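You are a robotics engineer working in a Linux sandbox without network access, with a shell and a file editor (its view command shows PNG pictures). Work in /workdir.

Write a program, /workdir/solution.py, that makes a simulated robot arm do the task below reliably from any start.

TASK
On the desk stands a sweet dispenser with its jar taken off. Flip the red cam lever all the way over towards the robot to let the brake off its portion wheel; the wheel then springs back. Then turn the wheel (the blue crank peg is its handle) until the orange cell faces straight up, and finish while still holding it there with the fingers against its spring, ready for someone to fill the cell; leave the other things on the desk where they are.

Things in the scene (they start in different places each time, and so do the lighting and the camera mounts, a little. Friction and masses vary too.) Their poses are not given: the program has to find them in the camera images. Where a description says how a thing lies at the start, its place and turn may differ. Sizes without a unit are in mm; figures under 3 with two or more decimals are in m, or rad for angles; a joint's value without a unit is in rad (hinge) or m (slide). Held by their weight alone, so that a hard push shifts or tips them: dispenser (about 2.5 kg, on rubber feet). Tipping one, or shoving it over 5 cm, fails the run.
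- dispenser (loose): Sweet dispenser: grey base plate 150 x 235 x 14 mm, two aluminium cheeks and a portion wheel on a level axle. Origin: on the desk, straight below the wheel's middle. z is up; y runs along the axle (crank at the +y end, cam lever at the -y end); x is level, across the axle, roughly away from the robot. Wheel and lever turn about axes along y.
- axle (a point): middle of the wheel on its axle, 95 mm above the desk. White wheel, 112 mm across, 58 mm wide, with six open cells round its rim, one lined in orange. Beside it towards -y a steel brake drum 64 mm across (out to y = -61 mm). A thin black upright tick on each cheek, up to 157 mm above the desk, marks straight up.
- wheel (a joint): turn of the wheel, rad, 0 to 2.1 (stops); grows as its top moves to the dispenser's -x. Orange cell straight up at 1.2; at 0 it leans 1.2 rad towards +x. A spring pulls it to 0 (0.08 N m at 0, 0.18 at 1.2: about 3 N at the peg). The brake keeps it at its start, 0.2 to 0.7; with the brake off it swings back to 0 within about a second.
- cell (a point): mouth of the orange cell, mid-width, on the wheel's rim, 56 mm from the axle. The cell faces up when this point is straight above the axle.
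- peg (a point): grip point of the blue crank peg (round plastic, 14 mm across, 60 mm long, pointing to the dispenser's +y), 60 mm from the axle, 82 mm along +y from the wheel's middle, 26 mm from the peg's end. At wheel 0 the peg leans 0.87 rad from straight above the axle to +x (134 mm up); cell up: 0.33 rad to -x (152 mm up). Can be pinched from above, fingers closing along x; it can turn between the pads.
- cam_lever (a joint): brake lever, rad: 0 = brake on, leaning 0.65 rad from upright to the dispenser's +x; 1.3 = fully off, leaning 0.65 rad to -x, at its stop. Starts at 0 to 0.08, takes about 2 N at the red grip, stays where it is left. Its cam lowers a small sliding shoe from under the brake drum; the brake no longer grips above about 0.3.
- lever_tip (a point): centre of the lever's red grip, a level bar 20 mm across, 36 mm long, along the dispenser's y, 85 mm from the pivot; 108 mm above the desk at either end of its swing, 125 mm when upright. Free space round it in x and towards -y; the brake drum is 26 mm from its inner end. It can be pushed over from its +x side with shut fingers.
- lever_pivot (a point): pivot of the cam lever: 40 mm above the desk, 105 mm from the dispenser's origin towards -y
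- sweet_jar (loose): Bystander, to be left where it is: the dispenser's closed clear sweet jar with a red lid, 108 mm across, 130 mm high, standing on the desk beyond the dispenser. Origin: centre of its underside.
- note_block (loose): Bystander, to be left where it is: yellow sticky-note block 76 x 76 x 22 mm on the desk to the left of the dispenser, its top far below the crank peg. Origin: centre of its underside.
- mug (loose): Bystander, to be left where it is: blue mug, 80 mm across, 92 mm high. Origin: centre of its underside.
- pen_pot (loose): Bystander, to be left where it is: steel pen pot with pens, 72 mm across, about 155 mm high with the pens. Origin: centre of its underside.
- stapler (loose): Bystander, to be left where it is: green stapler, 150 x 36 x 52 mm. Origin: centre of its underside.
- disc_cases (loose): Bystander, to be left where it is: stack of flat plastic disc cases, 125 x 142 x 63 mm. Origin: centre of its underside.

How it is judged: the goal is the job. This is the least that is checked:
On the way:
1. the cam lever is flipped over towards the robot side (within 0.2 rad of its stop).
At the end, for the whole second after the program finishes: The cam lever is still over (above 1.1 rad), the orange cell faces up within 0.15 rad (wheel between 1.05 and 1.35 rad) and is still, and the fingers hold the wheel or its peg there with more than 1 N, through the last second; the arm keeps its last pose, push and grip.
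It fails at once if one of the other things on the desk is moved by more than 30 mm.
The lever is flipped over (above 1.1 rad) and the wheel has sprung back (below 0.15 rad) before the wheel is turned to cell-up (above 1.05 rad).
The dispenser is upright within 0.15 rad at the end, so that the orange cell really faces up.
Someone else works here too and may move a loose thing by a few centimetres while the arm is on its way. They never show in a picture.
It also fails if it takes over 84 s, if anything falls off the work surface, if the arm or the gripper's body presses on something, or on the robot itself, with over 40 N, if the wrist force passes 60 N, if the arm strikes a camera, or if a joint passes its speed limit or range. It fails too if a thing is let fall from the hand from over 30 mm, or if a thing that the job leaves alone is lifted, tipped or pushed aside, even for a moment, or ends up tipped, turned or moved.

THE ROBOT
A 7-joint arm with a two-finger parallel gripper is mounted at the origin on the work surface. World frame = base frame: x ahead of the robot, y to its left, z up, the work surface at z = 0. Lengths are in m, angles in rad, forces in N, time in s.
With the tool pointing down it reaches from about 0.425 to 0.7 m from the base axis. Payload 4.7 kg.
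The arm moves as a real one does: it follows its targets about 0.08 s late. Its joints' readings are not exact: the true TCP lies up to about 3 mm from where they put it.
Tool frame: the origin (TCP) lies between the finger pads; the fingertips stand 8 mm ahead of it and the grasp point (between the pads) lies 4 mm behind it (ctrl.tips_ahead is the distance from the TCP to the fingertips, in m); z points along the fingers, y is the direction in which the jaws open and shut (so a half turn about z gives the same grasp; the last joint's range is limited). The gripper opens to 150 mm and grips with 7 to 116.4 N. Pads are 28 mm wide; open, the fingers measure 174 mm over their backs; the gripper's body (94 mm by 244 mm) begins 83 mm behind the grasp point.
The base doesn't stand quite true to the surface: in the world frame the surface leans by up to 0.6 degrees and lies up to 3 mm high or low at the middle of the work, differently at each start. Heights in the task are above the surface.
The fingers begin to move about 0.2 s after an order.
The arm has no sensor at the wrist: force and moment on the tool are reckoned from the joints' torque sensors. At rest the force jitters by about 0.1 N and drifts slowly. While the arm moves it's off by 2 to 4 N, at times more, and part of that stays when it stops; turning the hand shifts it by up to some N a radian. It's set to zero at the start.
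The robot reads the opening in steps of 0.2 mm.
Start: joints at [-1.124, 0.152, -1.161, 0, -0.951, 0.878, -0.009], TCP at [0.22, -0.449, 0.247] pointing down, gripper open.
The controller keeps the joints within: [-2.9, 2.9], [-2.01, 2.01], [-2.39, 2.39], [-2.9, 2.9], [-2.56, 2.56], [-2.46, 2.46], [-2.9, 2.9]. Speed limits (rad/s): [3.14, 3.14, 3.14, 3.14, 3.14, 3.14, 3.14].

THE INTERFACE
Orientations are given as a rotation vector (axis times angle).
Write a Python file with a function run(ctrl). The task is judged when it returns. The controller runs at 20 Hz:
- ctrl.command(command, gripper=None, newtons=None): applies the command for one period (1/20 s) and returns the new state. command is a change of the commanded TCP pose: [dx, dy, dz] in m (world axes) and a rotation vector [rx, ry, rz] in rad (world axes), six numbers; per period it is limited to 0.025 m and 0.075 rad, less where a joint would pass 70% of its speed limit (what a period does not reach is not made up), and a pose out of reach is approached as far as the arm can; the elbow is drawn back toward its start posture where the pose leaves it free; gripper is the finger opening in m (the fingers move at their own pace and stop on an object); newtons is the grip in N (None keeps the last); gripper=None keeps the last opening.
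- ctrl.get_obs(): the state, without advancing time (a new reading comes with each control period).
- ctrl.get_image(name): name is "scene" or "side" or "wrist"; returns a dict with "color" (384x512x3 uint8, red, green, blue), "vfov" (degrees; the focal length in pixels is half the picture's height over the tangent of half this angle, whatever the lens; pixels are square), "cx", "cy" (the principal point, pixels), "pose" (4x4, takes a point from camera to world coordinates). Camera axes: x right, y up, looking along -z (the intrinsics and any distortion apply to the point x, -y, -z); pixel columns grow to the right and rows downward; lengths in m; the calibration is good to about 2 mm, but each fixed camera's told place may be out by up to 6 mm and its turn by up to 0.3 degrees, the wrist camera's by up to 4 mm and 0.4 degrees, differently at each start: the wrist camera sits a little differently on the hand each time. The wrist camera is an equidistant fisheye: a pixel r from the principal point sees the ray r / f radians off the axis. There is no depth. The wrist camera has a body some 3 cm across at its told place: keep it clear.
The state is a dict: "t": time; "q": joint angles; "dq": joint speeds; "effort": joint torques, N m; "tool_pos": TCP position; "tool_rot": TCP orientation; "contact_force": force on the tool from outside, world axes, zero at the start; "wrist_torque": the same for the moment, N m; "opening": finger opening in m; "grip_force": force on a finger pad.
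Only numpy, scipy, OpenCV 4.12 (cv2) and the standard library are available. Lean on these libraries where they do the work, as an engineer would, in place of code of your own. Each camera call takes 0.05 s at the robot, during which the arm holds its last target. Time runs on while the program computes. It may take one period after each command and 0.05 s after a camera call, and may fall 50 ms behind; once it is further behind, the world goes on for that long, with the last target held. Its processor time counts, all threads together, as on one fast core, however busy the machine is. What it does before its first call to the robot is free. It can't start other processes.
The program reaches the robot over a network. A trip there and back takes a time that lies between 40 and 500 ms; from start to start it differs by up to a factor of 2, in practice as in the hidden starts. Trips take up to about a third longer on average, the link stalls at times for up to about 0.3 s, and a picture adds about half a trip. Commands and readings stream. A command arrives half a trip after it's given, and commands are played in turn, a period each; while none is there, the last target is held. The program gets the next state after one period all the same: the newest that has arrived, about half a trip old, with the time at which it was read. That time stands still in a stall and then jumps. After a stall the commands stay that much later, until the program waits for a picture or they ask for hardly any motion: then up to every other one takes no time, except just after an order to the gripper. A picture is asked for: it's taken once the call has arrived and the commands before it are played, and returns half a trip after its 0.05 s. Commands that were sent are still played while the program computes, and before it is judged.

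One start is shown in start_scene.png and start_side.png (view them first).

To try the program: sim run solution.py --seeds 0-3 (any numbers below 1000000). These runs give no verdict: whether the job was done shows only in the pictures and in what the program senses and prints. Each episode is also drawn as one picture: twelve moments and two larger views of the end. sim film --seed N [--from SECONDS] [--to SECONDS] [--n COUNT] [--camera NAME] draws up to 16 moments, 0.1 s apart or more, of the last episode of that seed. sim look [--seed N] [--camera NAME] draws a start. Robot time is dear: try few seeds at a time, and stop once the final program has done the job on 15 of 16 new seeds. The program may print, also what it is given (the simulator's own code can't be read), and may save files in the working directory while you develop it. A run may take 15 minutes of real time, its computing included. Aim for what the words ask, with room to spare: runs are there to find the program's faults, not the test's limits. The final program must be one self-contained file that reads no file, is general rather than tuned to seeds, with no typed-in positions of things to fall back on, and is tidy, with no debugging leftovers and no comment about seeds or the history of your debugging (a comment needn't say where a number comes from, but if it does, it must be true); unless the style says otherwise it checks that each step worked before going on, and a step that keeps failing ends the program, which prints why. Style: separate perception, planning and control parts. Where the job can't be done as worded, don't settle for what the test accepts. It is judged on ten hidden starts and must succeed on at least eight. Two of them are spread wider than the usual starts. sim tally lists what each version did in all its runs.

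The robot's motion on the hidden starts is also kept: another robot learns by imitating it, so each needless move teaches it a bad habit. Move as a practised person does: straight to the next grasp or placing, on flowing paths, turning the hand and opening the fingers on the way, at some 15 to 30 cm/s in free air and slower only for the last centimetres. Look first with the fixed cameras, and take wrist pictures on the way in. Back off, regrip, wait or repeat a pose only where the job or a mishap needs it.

View /workdir/start_scene.png

View /workdir/start_side.png

```bash
cd /workdir; ls -la; sim --help; sim run --help; sim look --help; sim film --help; nproc; python3 -V; python3 -c "import matplotlib, PIL"
```

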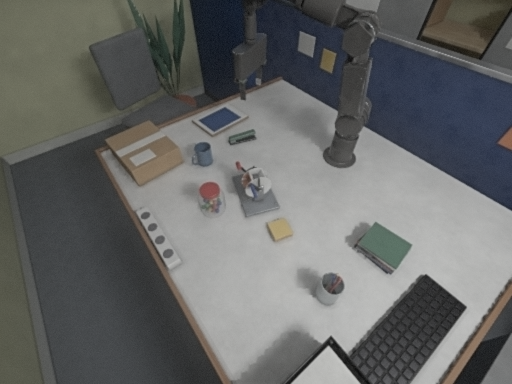

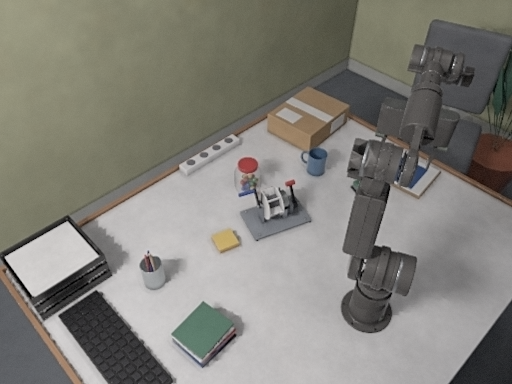

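```text
total 528
drwxr-xr-x  3 agent agent   4096 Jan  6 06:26 .
drwxr-xr-x 23 root  root    4096 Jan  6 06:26 ..
drwxr-xr-x  2 agent agent   4096 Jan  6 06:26 pics
-rw-r--r--  1 agent agent 262188 Jan  1  1970 start_scene.png
-rw-r--r--  1 agent agent 260250 Jan  1  1970 start_side.png
usage: sim [-h] {run,look,film,tally} ...

positional arguments:
  {run,look,film,tally}

options:
  -h, --help            show this help message and exit
usage: sim run [-h] [--seeds SEEDS] [--film] program

positional arguments:
  program

options:
  -h, --help     show this help message and exit
  --seeds SEEDS
  --film
usage: sim look [-h] [--seed SEED] [--camera CAMERA]

options:
  -h, --help       show this help message and exit
  --seed SEED
  --camera CAMERA
usage: sim film [-h] [--seed SEED] [--from START] [--to STOP] [--n N]
                [--camera CAMERA]

options:
  -h, --help       show this help message and exit
  --seed SEED
  --from START
  --to STOP
  --n N
  --camera CAMERA
4
Python 3.13.15
Traceback (most recent call last):
  File "<string>", line 1, in <module>
    import matplotlib, PIL
ModuleNotFoundError: No module named 'matplotlib'
```

```bash
cd /workdir; for s in 0 1; do for c in scene side wrist; do sim look --seed $s --camera $c; done; done; ls pics; sim tally
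```

```text
picture: /workdir/pics/look_1.png
picture: /workdir/pics/look_2.png
picture: /workdir/pics/look_3.png
picture: /workdir/pics/look_4.png
picture: /workdir/pics/look_5.png
picture: /workdir/pics/look_6.png
look_1.png
look_2.png
look_3.png
look_4.png
look_5.png
look_6.png
no runs yet
```

```bash
cd /workdir; python3 -c "
import cv2,numpy as np
I=[cv2.imread(f'pics/look_{i}.png') for i in range(1,7)]
print([i.shape for i in I])
cv2.imwrite('m.png',np.vstack([np.hstack(I[:3]),np.hstack(I[3:])]))
a=cv2.imread('start_scene.png')[140:240,200:310];b=cv2.imread('start_side.png')[150:250,220:330]
cv2.imwrite('z.png',cv2.resize(np.hstack([a,b]),None,fx=7,fy=7,interpolation=cv2.INTER_CUBIC))"
```

View /workdir/m.png

View /workdir/z.png

```text
[(384, 512, 3), (384, 512, 3), (384, 512, 3), (384, 512, 3), (384, 512, 3), (384, 512, 3)]
```

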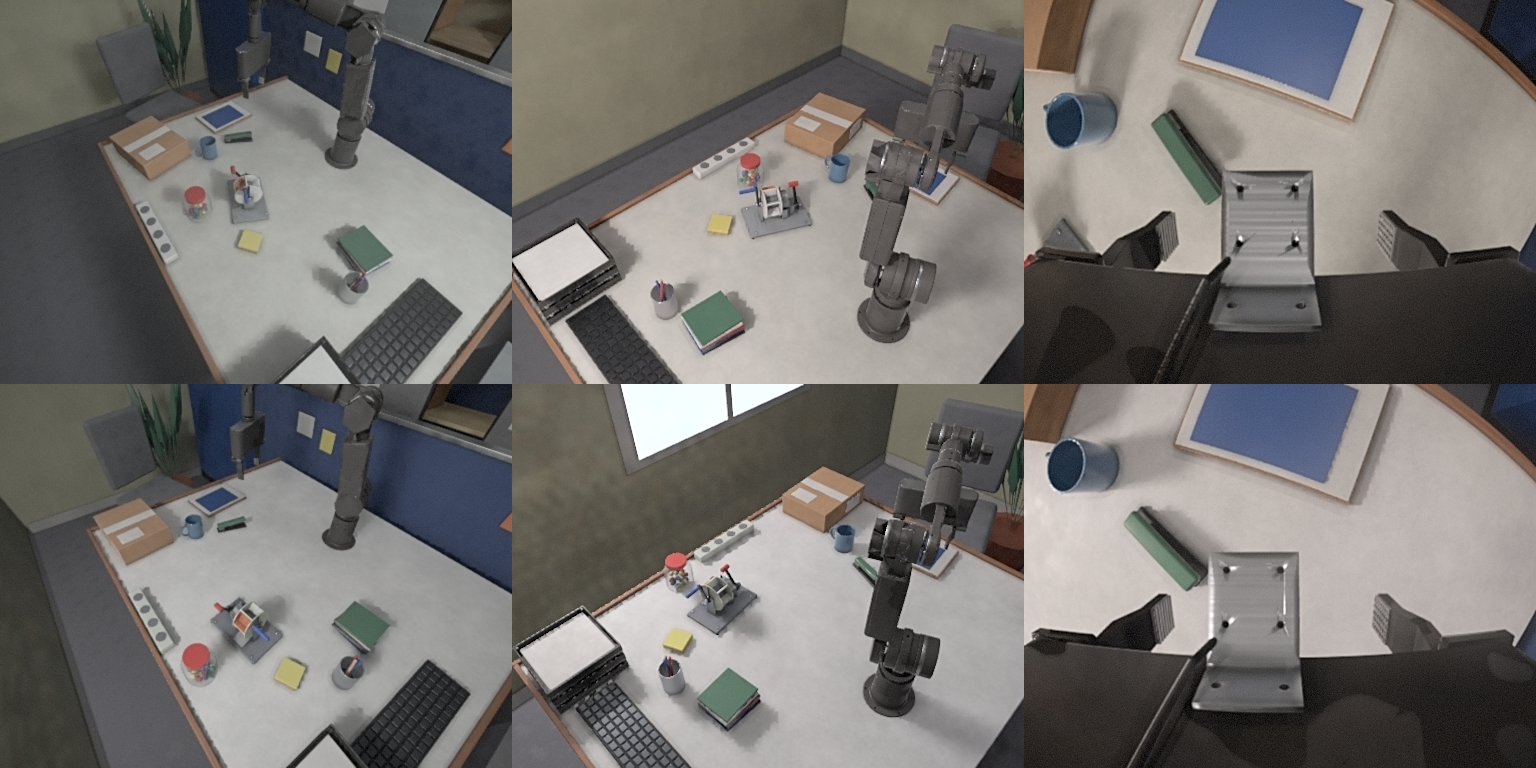

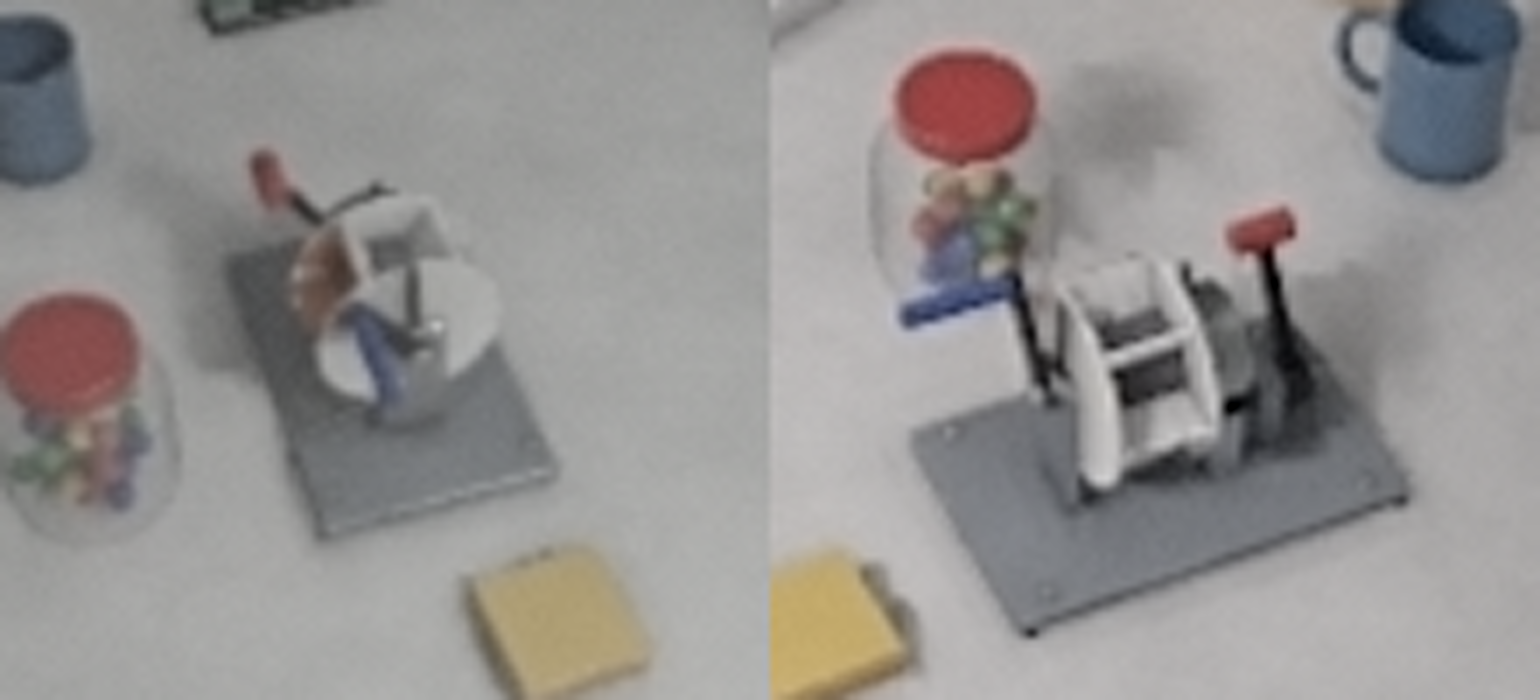

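```bash
cd /workdir; mkdir -p data; cat > probe0.py <<'E'
import numpy as np, pickle, time
def run(ctrl):
    o=ctrl.get_obs(); d={'obs':o}
    for n in ('scene','side','wrist'):
        d[n]=ctrl.get_image(n); print(n,ctrl.get_obs()['t'],{k:(np.round(v,4).tolist()) for k,v in d[n].items() if k!='color'})
    print(o, ctrl.tips_ahead, [a for a in dir(ctrl) if not a.startswith('_')])
    pickle.dump(d,open(f'/workdir/data/s_{time.time_ns()}.pkl','wb'))
E
sim run probe0.py --seeds 0-3; ls data; for s in 2 3 4 5 6 7 8 9 10 11 12 13; do sim look --seed $s --camera side; sim look --seed $s --camera scene; done
```

```text
seed 0: ran (2.59 s)
  peaks (forces smoothed over 0.04 s; joint_speed as a share of its limit): {'wrist_N': 4.36, 'joint_speed': 0.01}
  printed:
    scene 0.3083 {'vfov': 73.2252, 'cx': 252.2909, 'cy': 191.6865, 'pose': [[-0.8147, -0.4416, 0.3758, 0.9191], [0.5798, -0.6331, 0.5129, 0.5209], [0.0113, 0.6358, 0.7718, 0.8977], [0.0, 0.0, 0.0, 1.0]]}
    side 0.7333 {'vfov': 44.8105, 'cx': 254.7895, 'cy': 197.8202, 'pose': [[-0.6849, 0.5265, -0.5037, -0.2908], [-0.7286, -0.487, 0.4816, 0.7835], [0.0082, 0.6969, 0.7171, 1.3035], [0.0, 0.0, 0.0, 1.0]]}
    wrist 1.1667 {'vfov': 65.7065, 'cx': 259.5685, 'cy': 188.8983, 'pose': [[-0.8966, 0.4289, 0.1104, 0.2505], [-0.4429, -0.866, -0.2323, -0.5186], [-0.004, -0.2572, 0.9663, 0.4314], [0.0, 0.0, 0.0, 1.0]]}
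    {'t': 0.0, 'q': array([-1.12294765,  0.15905776, -1.17170558,  0.00448296, -0.95644668,
            0.8742982 , -0.00931645]), 'dq': array([-0.00568192, -0.01063098,  0.0230843 , -0.00166862,  0.00984039,
            0.05305272,  0.00051784]), 'effort': array([-1.03345082e-01, -2.84899471e+01,  2.28830052e+01, -9.19602342e-01,
            2.80872277e+00,  8.78193844e-03,  2.30870569e-02]), 'tool_pos': array([ 0.22040574, -0.44363221,  0.23743049]), 'tool_rot': array([-1.65111962, -2.65558737, -0.02243429]), 'contact_force': array([0., 0., 0.]), 'wrist_torque': array([-0.00286695, -0.00185445, -0.00431235]), 'grip_force': 0.0, 'opening': 0.149974} 0.008 ['MotionError', 'command', 'get_image', 'get_obs', 'tips_ahead']
seed 1: ran (2.3 s)
  peaks (forces smoothed over 0.04 s; joint_speed as a share of its limit): {'wrist_N': 4.49, 'joint_speed': 0.02}
  printed:
    scene 0.2417 {'vfov': 73.2252, 'cx': 252.2909, 'cy': 191.6865, 'pose': [[-0.7959, -0.4568, 0.3973, 0.9288], [0.6053, -0.6129, 0.5079, 0.5049], [0.0115, 0.6447, 0.7643, 0.8502], [0.0, 0.0, 0.0, 1.0]]}
    side 0.5833 {'vfov': 44.8105, 'cx': 254.7895, 'cy': 197.8202, 'pose': [[-0.7078, 0.505, -0.494, -0.2806], [-0.7064, -0.5147, 0.4859, 0.8058], [-0.0089, 0.6929, 0.721, 1.317], [0.0, 0.0, 0.0, 1.0]]}
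    wrist 0.9083 {'vfov': 65.7065, 'cx': 259.5685, 'cy': 188.8983, 'pose': [[-0.8997, 0.4227, 0.1094, 0.2468], [-0.4366, -0.8686, -0.2345, -0.5202], [-0.0041, -0.2587, 0.9659, 0.4308], [0.0, 0.0, 0.0, 1.0]]}
    {'t': 0.0, 'q': array([-1.12975074,  0.15905515, -1.17173576,  0.00447184, -0.95647609,
            0.87475613, -0.00934108]), 'dq': array([-0.00036108, -0.00921366,  0.03224125,  0.0046754 ,  0.0073329 ,
            0.05470792,  0.00120342]), 'effort': array([ 2.16461317e-01, -2.84330593e+01,  2.28760553e+01, -8.42284062e-01,
            2.83547178e+00,  1.79534461e-01,  2.26076543e-02]), 'tool_pos': array([ 0.21729905, -0.44495621,  0.23741944]), 'tool_rot': array([-1.65990361, -2.64964067, -0.02292823]), 'contact_force': array([0., 0., 0.]), 'wrist_torque': array([ 0.00425547, -0.00973631,  0.00288059]), 'grip_force': 0.0, 'opening': 0.149974} 0.008 ['MotionError', 'command', 'get_image', 'get_obs', 'tips_ahead']
seed 2: ran (2.19 s)
  peaks (forces smoothed over 0.04 s; joint_speed as a share of its limit): {'wrist_N': 4.5, 'joint_speed': 0.02}
  printed:
    scene 0.2083 {'vfov': 73.2252, 'cx': 252.2909, 'cy': 191.6865, 'pose': [[-0.8059, -0.458, 0.3752, 0.9367], [0.5919, -0.6086, 0.5284, 0.5259], [-0.0137, 0.6479, 0.7616, 0.8818], [0.0, 0.0, 0.0, 1.0]]}
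    side 0.5167 {'vfov': 44.8105, 'cx': 254.7895, 'cy': 197.8202, 'pose': [[-0.6917, 0.5151, -0.5062, -0.2975], [-0.7222, -0.4975, 0.4806, 0.7998], [-0.0043, 0.6979, 0.7161, 1.336], [0.0, 0.0, 0.0, 1.0]]}
    wrist 0.8083 {'vfov': 65.7065, 'cx': 259.5685, 'cy': 188.8983, 'pose': [[-0.8956, 0.4308, 0.111, 0.2516], [-0.4449, -0.865, -0.2321, -0.5179], [-0.004, -0.2572, 0.9663, 0.4316], [0.0, 0.0, 0.0, 1.0]]}
    {'t': 0.0, 'q': array([-1.12090689,  0.15903524, -1.17174145,  0.00450085, -0.9564955 ,
            0.87467569, -0.00932459]), 'dq': array([ 0.00046428, -0.00879096,  0.0295205 , -0.00460939,  0.00795814,
            0.05093335,  0.00072786]), 'effort': array([-1.76866498e-01, -2.84057013e+01,  2.28604799e+01, -9.31575966e-01,
            2.84080295e+00,  1.48910324e-01, -3.95165928e-03]), 'tool_pos': array([ 0.22124501, -0.44302804,  0.23742457]), 'tool_rot': array([-1.64819118, -2.65695949, -0.02279926]), 'contact_force': array([0., 0., 0.]), 'wrist_torque': array([ 0.00107172,  0.00559126, -0.00304521]), 'grip_force': 0.0, 'opening': 0.149974} 0.008 ['MotionError', 'command', 'get_image', 'get_obs', 'tips_ahead']
seed 3: ran (2.69 s)
  peaks (forces smoothed over 0.04 s; joint_speed as a share of its limit): {'wrist_N': 4.2, 'joint_speed': 0.02}
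  printed:
    scene 0.325 {'vfov': 73.2252, 'cx': 252.2909, 'cy': 191.6865, 'pose': [[-0.8052, -0.4622, 0.3715, 0.9288], [0.5929, -0.6146, 0.5203, 0.514], [-0.0122, 0.6392, 0.7689, 0.8823], [0.0, 0.0, 0.0, 1.0]]}
    side 0.8 {'vfov': 44.8105, 'cx': 254.7895, 'cy': 197.8202, 'pose': [[-0.6973, 0.4988, -0.5147, -0.3243], [-0.7167, -0.4841, 0.5019, 0.8109], [0.0011, 0.7189, 0.6951, 1.2884], [0.0, 0.0, 0.0, 1.0]]}
    wrist 1.25 {'vfov': 65.7065, 'cx': 259.5685, 'cy': 188.8983, 'pose': [[-0.8948, 0.4322, 0.1118, 0.2526], [-0.4464, -0.864, -0.2329, -0.5175], [-0.0041, -0.2583, 0.9661, 0.4309], [0.0, 0.0, 0.0, 1.0]]}
    {'t': 0.0, 'q': array([-1.11869782,  0.1591085 , -1.17164985,  0.00450322, -0.95628387,
            0.87390861, -0.00928117]), 'dq': array([ 0.00030262, -0.01956248,  0.00554981, -0.00424856, -0.00554592,
            0.00790012,  0.00013312]), 'effort': array([-3.00421518e-01, -2.86790951e+01,  2.28206960e+01, -9.87711054e-01,
            2.77467041e+00,  2.29412942e-01,  2.80952375e-02]), 'tool_pos': array([ 0.22239622, -0.44289146,  0.23744014]), 'tool_rot': array([-1.64575398, -2.65945041, -0.02194934]), 'contact_force': array([0., 0., 0.]), 'wrist_torque': array([-0.0028322 , -0.00393727, -0.00602076]), 'grip_force': 0.0, 'opening': 0.149974} 0.008 ['MotionError', 'command', 'get_image', 'get_obs', 'tips_ahead']
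4 run
s_1799216893124970852.pkl
s_1799216893463476016.pkl
s_1799216893969344010.pkl
s_1799216894035050598.pkl
picture: /workdir/pics/look_7.png
picture: /workdir/pics/look_8.png
picture: /workdir/pics/look_9.png
picture: /workdir/pics/look_10.png
picture: /workdir/pics/look_11.png
picture: /workdir/pics/look_12.png
picture: /workdir/pics/look_13.png
picture: /workdir/pics/look_14.png
picture: /workdir/pics/look_15.png
picture: /workdir/pics/look_16.png
picture: /workdir/pics/look_17.png
picture: /workdir/pics/look_18.png
picture: /workdir/pics/look_19.png
picture: /workdir/pics/look_20.png
picture: /workdir/pics/look_21.png
picture: /workdir/pics/look_22.png
picture: /workdir/pics/look_23.png
picture: /workdir/pics/look_24.png
picture: /workdir/pics/look_25.png
picture: /workdir/pics/look_26.png
picture: /workdir/pics/look_27.png
picture: /workdir/pics/look_28.png
picture: /workdir/pics/look_29.png
picture: /workdir/pics/look_30.png
```

```bash
cd /workdir; python3 -c "
import cv2,numpy as np,pickle,glob
from scipy.spatial.transform import Rotation as R
np.set_printoptions(precision=4,suppress=True)
I=[cv2.imread(f'pics/look_{i}.png')[90:320,100:400] for i in range(7,31)]
cv2.imwrite('m.png',np.vstack([np.hstack(I[i*6:i*6+6]) for i in range(4)]))
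for f in sorted(glob.glob('data/s_*')):
    d=pickle.load(open(f,'rb'));o=d['obs'];Rt=R.from_rotvec(o['tool_rot']).as_matrix();P=np.array(d['wrist']['pose'])
    print(Rt,Rt.T@(P[:3,3]-o['tool_pos']),Rt.T@P[:3,:3],sep='\n')
cv2.imwrite('z.png',cv2.resize(d['wrist']['color'][...,::-1],None,fx=2.5,fy=2.5,interpolation=cv2.INTER_CUBIC))"
```

View /workdir/m.png

View /workdir/z.png

```text
[[-0.4363  0.8998 -0.0048]
 [ 0.8996  0.4363  0.0203]
 [ 0.0204  0.0045 -0.9998]]
[-0.0766 -0.0054 -0.1951]
[[-0.0003 -0.971  -0.239 ]
 [-1.      0.0002  0.0006]
 [-0.0005  0.239  -0.971 ]]
[[-0.4424  0.8968 -0.0047]
 [ 0.8966  0.4424  0.0198]
 [ 0.0199  0.0045 -0.9998]]
[-0.0766 -0.0053 -0.1956]
[[-0.0006 -0.9713 -0.238 ]
 [-1.      0.0004  0.0006]
 [-0.0005  0.238  -0.9713]]
[[-0.4442  0.8959 -0.0049]
 [ 0.8957  0.4442  0.0202]
 [ 0.0203  0.0046 -0.9998]]
[-0.0767 -0.0052 -0.1958]
[[-0.0008 -0.9714 -0.2375]
 [-1.      0.0006  0.0007]
 [-0.0006  0.2375 -0.9714]]
[[-0.4461  0.895  -0.0045]
 [ 0.8948  0.4461  0.0193]
 [ 0.0193  0.0046 -0.9998]]
[-0.0765 -0.0054 -0.195 ]
[[-0.0003 -0.9709 -0.2396]
 [-1.      0.0002  0.0006]
 [-0.0005  0.2396 -0.9709]]
```

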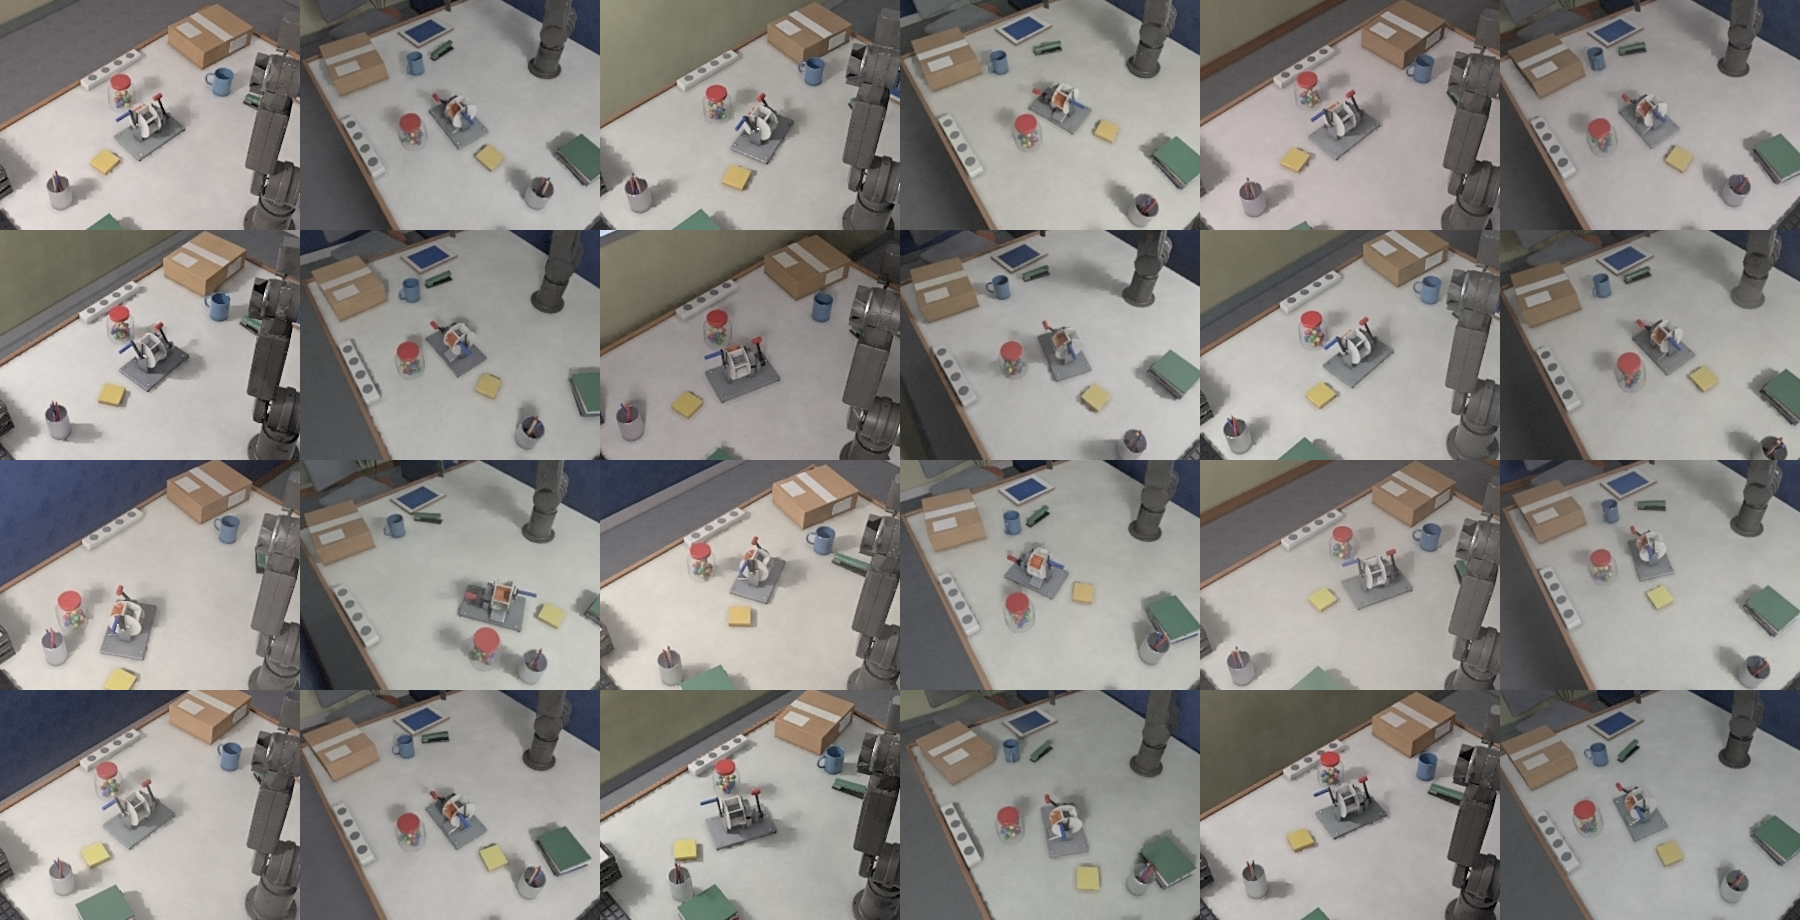

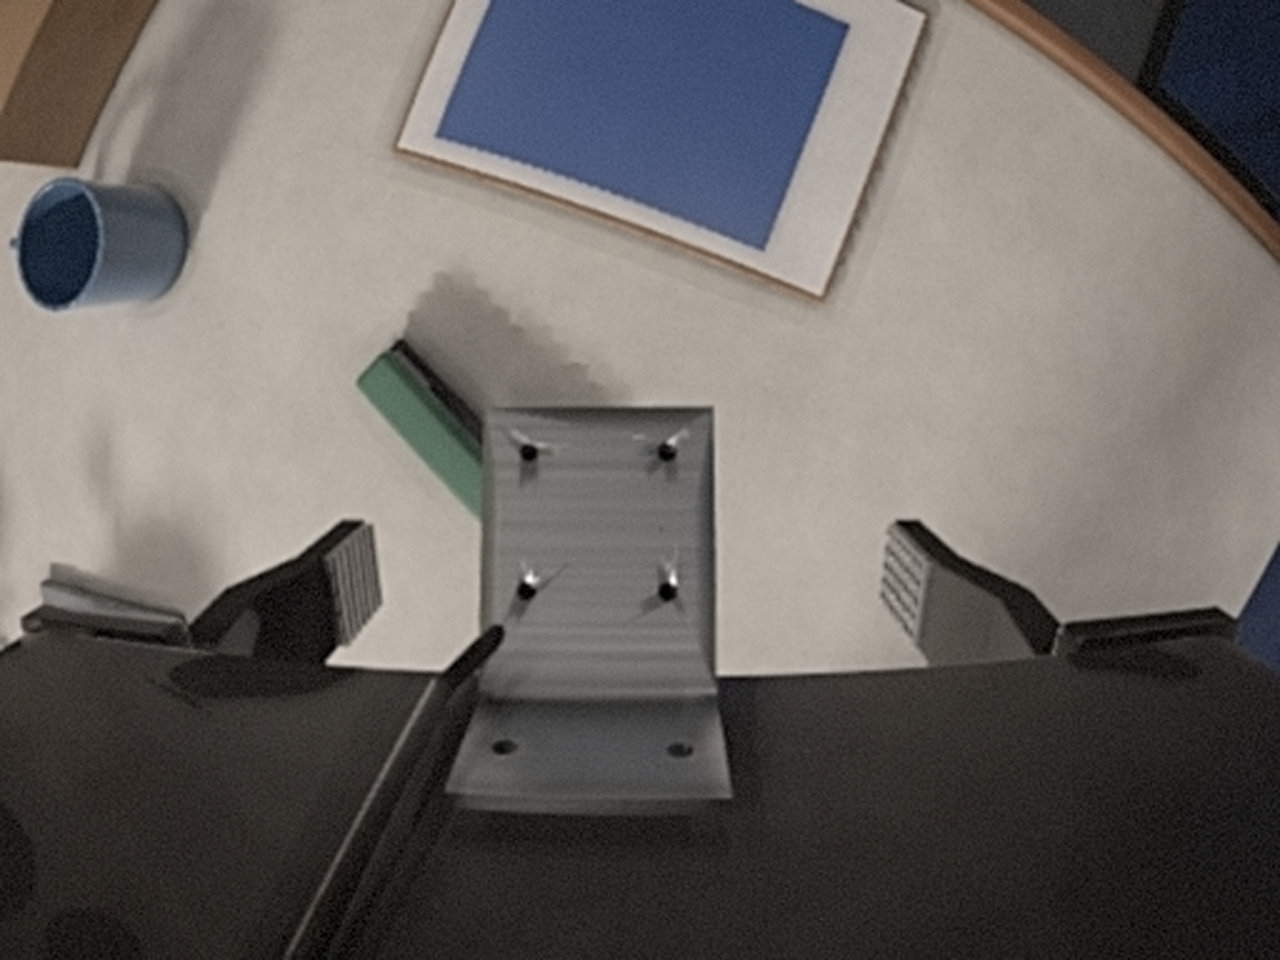

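```bash
cd /workdir; cat > c0.py <<'E'
import numpy as np, cv2
class View:
    def __init__(s,im,fish=False):
        s.rgb=im['color'];s.P=np.array(im['pose']);s.f=192/np.tan(np.radians(im['vfov'])/2);s.c=np.array([im['cx'],im['cy']]);s.fish=fish
    def proj(s,X):
        q=(X-s.P[:3,3])@s.P[:3,:3]*[1,-1,-1]
        if s.fish:
            r=np.hypot(q[...,0],q[...,1])+1e-12
            return s.c+s.f*q[...,:2]*(np.arctan2(r,q[...,2])/r)[...,None]
        return s.c+s.f*q[...,:2]/q[...,2:]
    def ray(s,uv):
        d=(np.array(uv)-s.c)/s.f
        if s.fish:
            r=np.linalg.norm(d); d=d*np.tan(r)/r
        return s.P[:3,:3]@np.array([d[0],-d[1],-1])
    def at(s,uv,z):
        d=s.ray(uv);return s.P[:3,3]+d*(z-s.P[2,3])/d[2]
def chroma(rgb):
    a=cv2.GaussianBlur(rgb.astype(np.float32),(0,0),.7);r,g,b=cv2.split(a);t=r+g+b+30
    return (r-g-np.abs(g-b))/t,(b-np.maximum(r,g))/t
def blobs(m,th,lo,hi):
    n,l,st,c=cv2.connectedComponentsWithStats((m>th).astype(np.uint8))
    return [(c[i],st[i,4],m[l==i].max()) for i in range(1,n) if lo<=st[i,4]<=hi]
def coarse(V):
    C=[chroma(v.rgb) for v in V]
    def pairs(k,th,z):
        out=[]
        for a in blobs(C[0][k],th,5,200):
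            for b in blobs(C[1][k],th,5,200):
                p,q=V[0].at(a[0],z),V[1].at(b[0],z)
                if np.linalg.norm(p-q)<.035: out.append(((p+q)/2,np.linalg.norm(p-q),a[1:],b[1:]))
        return out
    G=pairs(0,.13,.11);B=pairs(1,.07,.147)
    best=None
    for g in G:
        for b in B:
            d=b[0]-g[0];e=abs(np.linalg.norm(d[:2])-.185)+g[1]+b[1]
            if best is None or e<best[0]: best=(e,g,b)
    e,g,b=best;d=b[0]-g[0];yaw=np.arctan2(d[1],d[0])-np.arctan2(.183,-.025)
    c,s=np.cos(yaw),np.sin(yaw)
    o=g[0][:2]-np.array([[c,-s],[s,c]])@[.049,-.105]
    print(e,g,b,o,yaw)
    return o,yaw
E
cat > t.py <<'E'
from c0 import *
import pickle,glob
rows=[]
for f in sorted(glob.glob('data/s_*')):
    d=pickle.load(open(f,'rb'));V=[View(d['scene']),View(d['side'])];o,y=coarse(V);r=[]
    for v in V:
        u=v.proj(np.r_[o,.08]).astype(int);sl=np.s_[u[1]-55:u[1]+55,u[0]-55:u[0]+55]
        R,B=chroma(v.rgb);r+=[v.rgb[sl][...,::-1],np.clip(np.dstack([B*5,0*B,R*4])*255,0,255).astype(np.uint8)[sl]]
    rows.append(np.hstack(r))
cv2.imwrite('z.png',cv2.resize(np.vstack(rows),None,fx=3,fy=3,interpolation=cv2.INTER_CUBIC))
E
python3 t.py
```

View /workdir/z.png

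```text
0.02991030625200282 (array([0.7137968 , 0.05336684, 0.11      ]), np.float64(0.013106980980171788), (np.int32(30), np.float32(0.1909752)), (np.int32(25), np.float32(0.25666296))) (array([0.67441318, 0.22815318, 0.147     ]), np.float64(0.0109717781623205), (np.int32(118), np.float32(0.12462452)), (np.int32(46), np.float32(0.1270145))) [0.65597392 0.15377856] 0.08585160518941293
Traceback (most recent call last):
  File "/workdir/t.py", line 5, in <module>
    d=pickle.load(open(f,'rb'));V=[View(d['scene']),View(d['side'])];o,y=coarse(V);r=[]
                                                                         ~~~~~~^^^
  File "/workdir/c0.py", line 39, in coarse
    e,g,b=best;d=b[0]-g[0];yaw=np.arctan2(d[1],d[0])-np.arctan2(.183,-.025)
    ^^^^^
TypeError: cannot unpack non-iterable NoneType object
```

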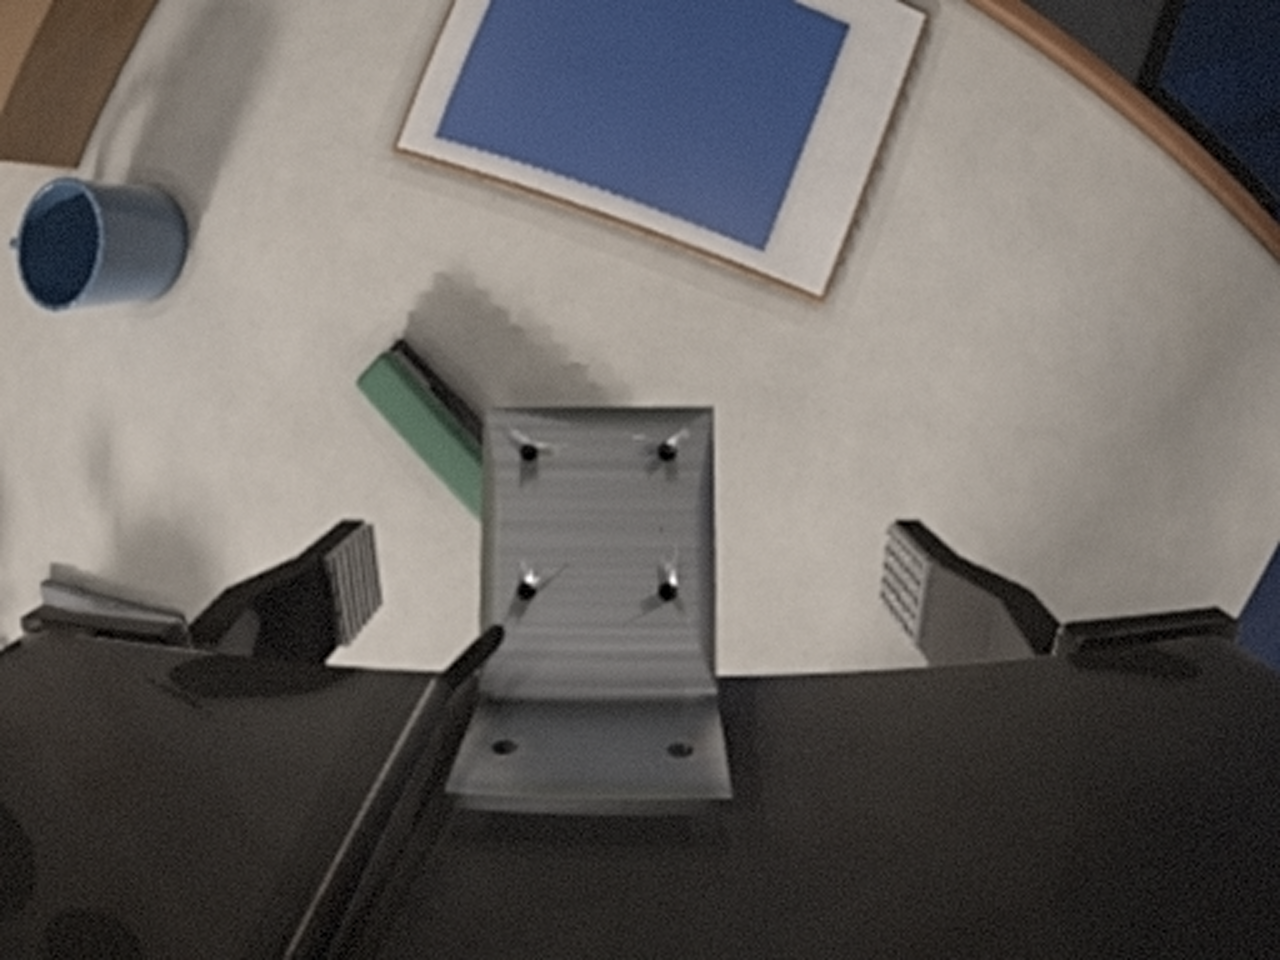

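```bash
cd /workdir; cat > t.py <<'E'
from c0 import *
import pickle,glob
rows=[]
for f in sorted(glob.glob('data/s_*')):
    d=pickle.load(open(f,'rb'));V=[View(d['scene']),View(d['side'])];r=[]
    for v in V:
        u=v.proj(np.r_[.58,.05,.08]).astype(int);sl=np.s_[u[1]-60:u[1]+60,u[0]-70:u[0]+70]
        R,B=chroma(v.rgb);r+=[v.rgb[sl][...,::-1],np.clip(np.dstack([B*5,0*B,R*4])*255,0,255).astype(np.uint8)[sl]]
    rows.append(np.hstack(r))
cv2.imwrite('z.png',cv2.resize(np.vstack(rows),None,fx=3,fy=3,interpolation=cv2.INTER_CUBIC))
E
python3 t.py
```

View /workdir/z.png

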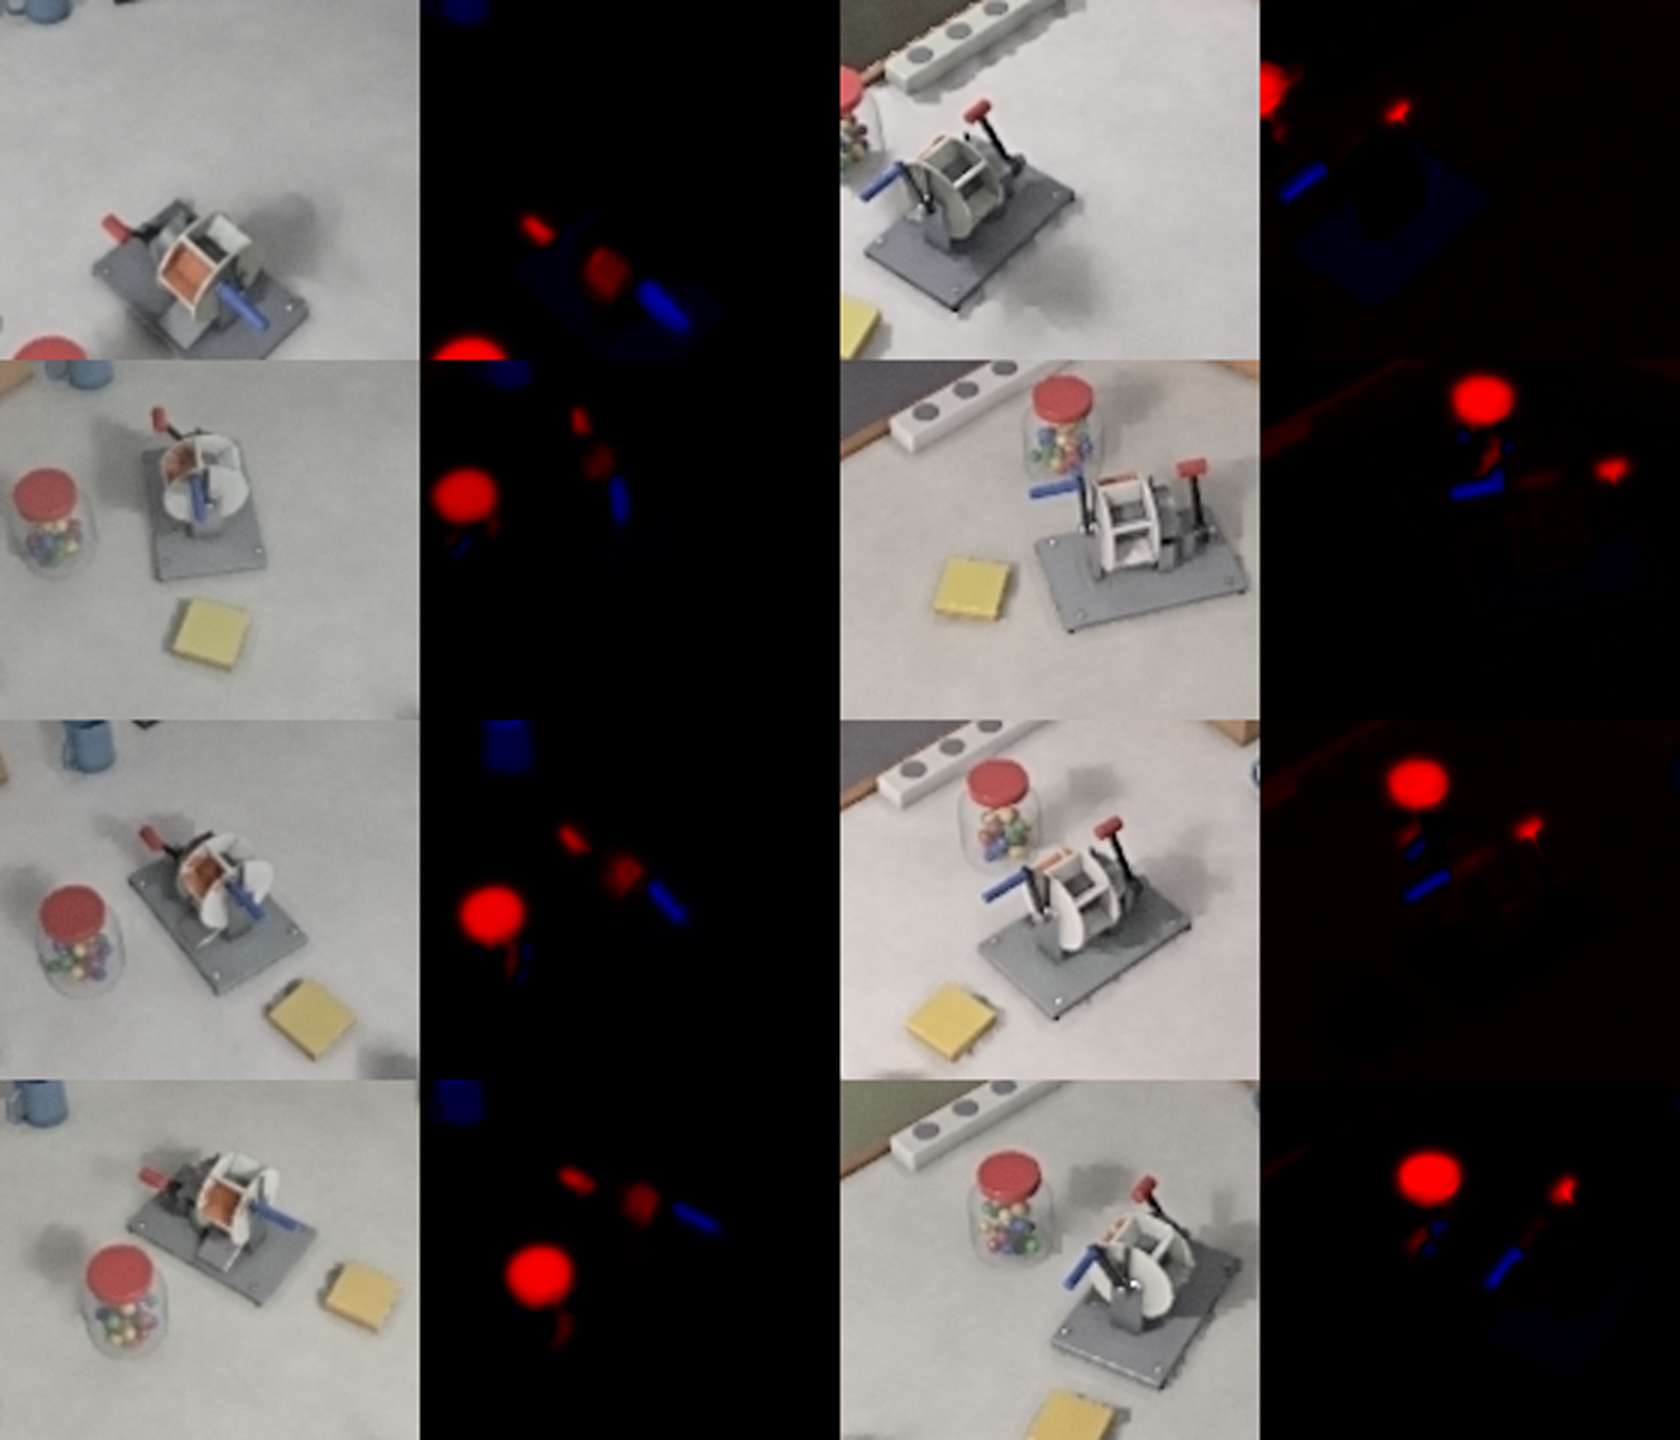

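```bash
cd /workdir; sed -i 's/pairs(0,.13,.11);B=pairs(1,.07,.147)/pairs(0,.1,.11);B=pairs(1,.05,.147)/' c0.py; cp c0.py probe1.py; cat >> probe1.py <<'E'
import pickle,time
from scipy.spatial.transform import Rotation as Rot
def run(ctrl):
    D={'log':[],'pics':[]}
    D['scene']=ctrl.get_image('scene');D['side']=ctrl.get_image('side');D['wrist']=ctrl.get_image('wrist')
    o,yaw=coarse([View(D['scene']),View(D['side'])]);D['coarse']=(o,yaw)
    s=ctrl.get_obs();p=s['tool_pos'].copy();R=Rot.from_rotvec(s['tool_rot']);D['obs']=s
    Rz=Rot.from_euler('z',yaw);Rg=Rz*Rot.from_matrix([[0,1,0],[1,0,0],[0,0,-1]])
    for k,(w,g) in enumerate([((.1,-.105,.22),.15),((.09,-.05,.25),0),((0,.05,.28),0),((-.03,.06,.23),.05),((.046,.082,.22),.05),((-.019,.082,.21),.05)]):
        q=np.r_[o,0]+Rz.apply(w);n=int(max(.7,np.linalg.norm(q-p)/.22)*20);rv=(Rg*R.inv()).as_rotvec();d=q-p
        u=np.linspace(0,1,n+1);u=u*u*(3-2*u)
        for du in list(np.diff(u))+[0]*6:
            s=ctrl.command(np.r_[d*du,rv*du],gripper=g);p=p+d*du;R=Rot.from_rotvec(rv*du)*R
            D['log'].append((p,R.as_rotvec(),s))
        im=ctrl.get_image('wrist');D['pics'].append((im,ctrl.get_obs()))
        s=ctrl.get_obs();print(k,s['t'],np.round(q,3),np.round(1e3*(s['tool_pos']-p),1),np.round((Rot.from_rotvec(s['tool_rot'])*R.inv()).as_rotvec(),4),np.round(s['q'],2),np.round(s['contact_force'],1),s['opening'])
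    D['scene2']=ctrl.get_image('scene');D['side2']=ctrl.get_image('side')
    pickle.dump(D,open(f'/workdir/data/v_{int(o[0]*1e3)}_{int(o[1]*1e3)}.pkl','wb'))
E
sim run probe1.py --seeds 0-1; ls data pics
```

```text
seed 0: ran (13.45 s)
  peaks (forces smoothed over 0.04 s; joint_speed as a share of its limit): {'wrist_N': 9.93, 'joint_speed': 0.42}
  printed:
    0.026605170000848482 (array([ 0.53382009, -0.14254345,  0.11      ]), np.float64(0.010319968877583081), (np.int32(10), np.float32(0.12603988)), (np.int32(51), np.float32(0.22196753))) (array([0.58841113, 0.02588154, 0.147     ]), np.float64(0.008336492576674268), (np.int32(53), np.float32(0.08525489)), (np.int32(80), np.float32(0.117135875))) [ 0.53527843 -0.02668201] -0.44921345308059424
    0 3.9583 [ 0.58  -0.165  0.22 ] [-0.6 -3.2  8. ] [-0.013   0.0121 -0.0018] [-0.28  0.45 -0.86 -0.02 -0.83  1.01  1.74] [ 1.5 -2.1  1.7] 0.149974
    1 5.4083 [ 0.595 -0.111  0.25 ] [-0.2 -3.2  8.4] [-0.0139  0.0112  0.    ] [-0.19  0.47 -0.77 -0.02 -0.82  1.09  1.83] [ 2.6 -2.5  1.9] 0.000374
    2 6.85 [0.557 0.018 0.28 ] [-0.7 -4.   8.3] [-0.013   0.0121 -0.0018] [ 0.03  0.34 -0.86 -0.01 -0.89  1.07  2.04] [ 2.8 -2.   2.1] 0.000374
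    3 8.2917 [0.534 0.04  0.23 ] [-0.6 -5.   8.4] [-0.014   0.0109 -0.003 ] [ 0.07  0.26 -1.06 -0.01 -0.91  0.92  2.09] [ 2.6 -3.1  3.6] 0.049929
    4 9.725 [0.612 0.027 0.22 ] [-0.9 -4.5  8.3] [-0.0136  0.0117 -0.0025] [ 0.04  0.48 -0.82 -0.01 -0.81  1.04  2.06] [ 2.  -3.6  1.6] 0.049929
    5 11.1667 [0.554 0.055 0.21 ] [-0.  -5.2  8.4] [-0.0143  0.0101 -0.0031] [ 0.09  0.32 -1.05 -0.01 -0.88  0.91  2.11] [ 2.3 -3.3  1.2] 0.049929
seed 1: ran (13.67 s)
  peaks (forces smoothed over 0.04 s; joint_speed as a share of its limit): {'wrist_N': 8.17, 'joint_speed': 0.68}
  printed:
    0.029764244429414763 (array([0.71376568, 0.05412535, 0.11      ]), np.float64(0.012761172455711319), (np.int32(42), np.float32(0.1909752)), (np.int32(34), np.float32(0.25666296))) (array([0.67471469, 0.22854011, 0.147     ]), np.float64(0.010736077340252127), (np.int32(154), np.float32(0.12462452)), (np.int32(68), np.float32(0.1270145))) [0.65607926 0.15461553] 0.08449304596873874
    0 4.9083 [0.765 0.058 0.22 ] [-8.5 -6.4  5.2] [-0.0178 -0.0046  0.0065] [ 0.07  1.15 -0.   -0.02 -0.    1.99  1.54] [-0.5  0.4  3.9] 0.149974
    1 6.2417 [0.75  0.112 0.25 ] [-13.2  -7.1   4.5] [-0.0182 -0.0066  0.0075] [ 0.14  1.11  0.   -0.02 -0.    2.02  1.61] [-1.6  1.   3.3] 0.000374
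    2 7.5833 [0.652 0.204 0.28 ] [-12.7  -9.1   3.8] [-0.0183 -0.008   0.0051] [ 0.3   0.65 -0.56 -0.02 -0.45  1.49  1.78] [-0.4 -0.   3.9] 0.000374
    3 8.9333 [0.621 0.212 0.23 ] [-13.3  -8.1   1.2] [-0.0197 -0.004   0.0069] [ 0.33  0.53 -0.8  -0.02 -0.59  1.23  1.8 ] [-0.3  0.3  4.1] 0.049929
    4 10.275 [0.695 0.24  0.22 ] [-13.1  -7.7   4.2] [-0.0172 -0.0062  0.007 ] [ 0.33  0.85 -0.37 -0.02 -0.49  1.43  1.81] [ 0.9 -0.8  3.3] 0.049929
    5 11.6167 [0.63  0.235 0.21 ] [-11.2  -8.    3.4] [-0.0169 -0.0088  0.0056] [ 0.36  0.6  -0.73 -0.02 -0.65  1.16  1.83] [0.7 0.1 2.9] 0.049929
seed 0 drawn, picture: /workdir/pics/film_6_0.png
seed 1 drawn, picture: /workdir/pics/film_6_1.png
2 run
data:
s_1799216893124970852.pkl
s_1799216893463476016.pkl
s_1799216893969344010.pkl
s_1799216894035050598.pkl
v_535_-26.pkl
v_656_154.pkl

pics:
film_6_0.png
film_6_1.png
look_1.png
look_10.png
look_11.png
look_12.png
look_13.png
look_14.png
look_15.png
look_16.png
look_17.png
look_18.png
look_19.png
look_2.png
look_20.png
look_21.png
look_22.png
look_23.png
look_24.png
look_25.png
look_26.png
look_27.png
look_28.png
look_29.png
look_3.png
look_30.png
look_4.png
look_5.png
look_6.png
look_7.png
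look_8.png
look_9.png
```

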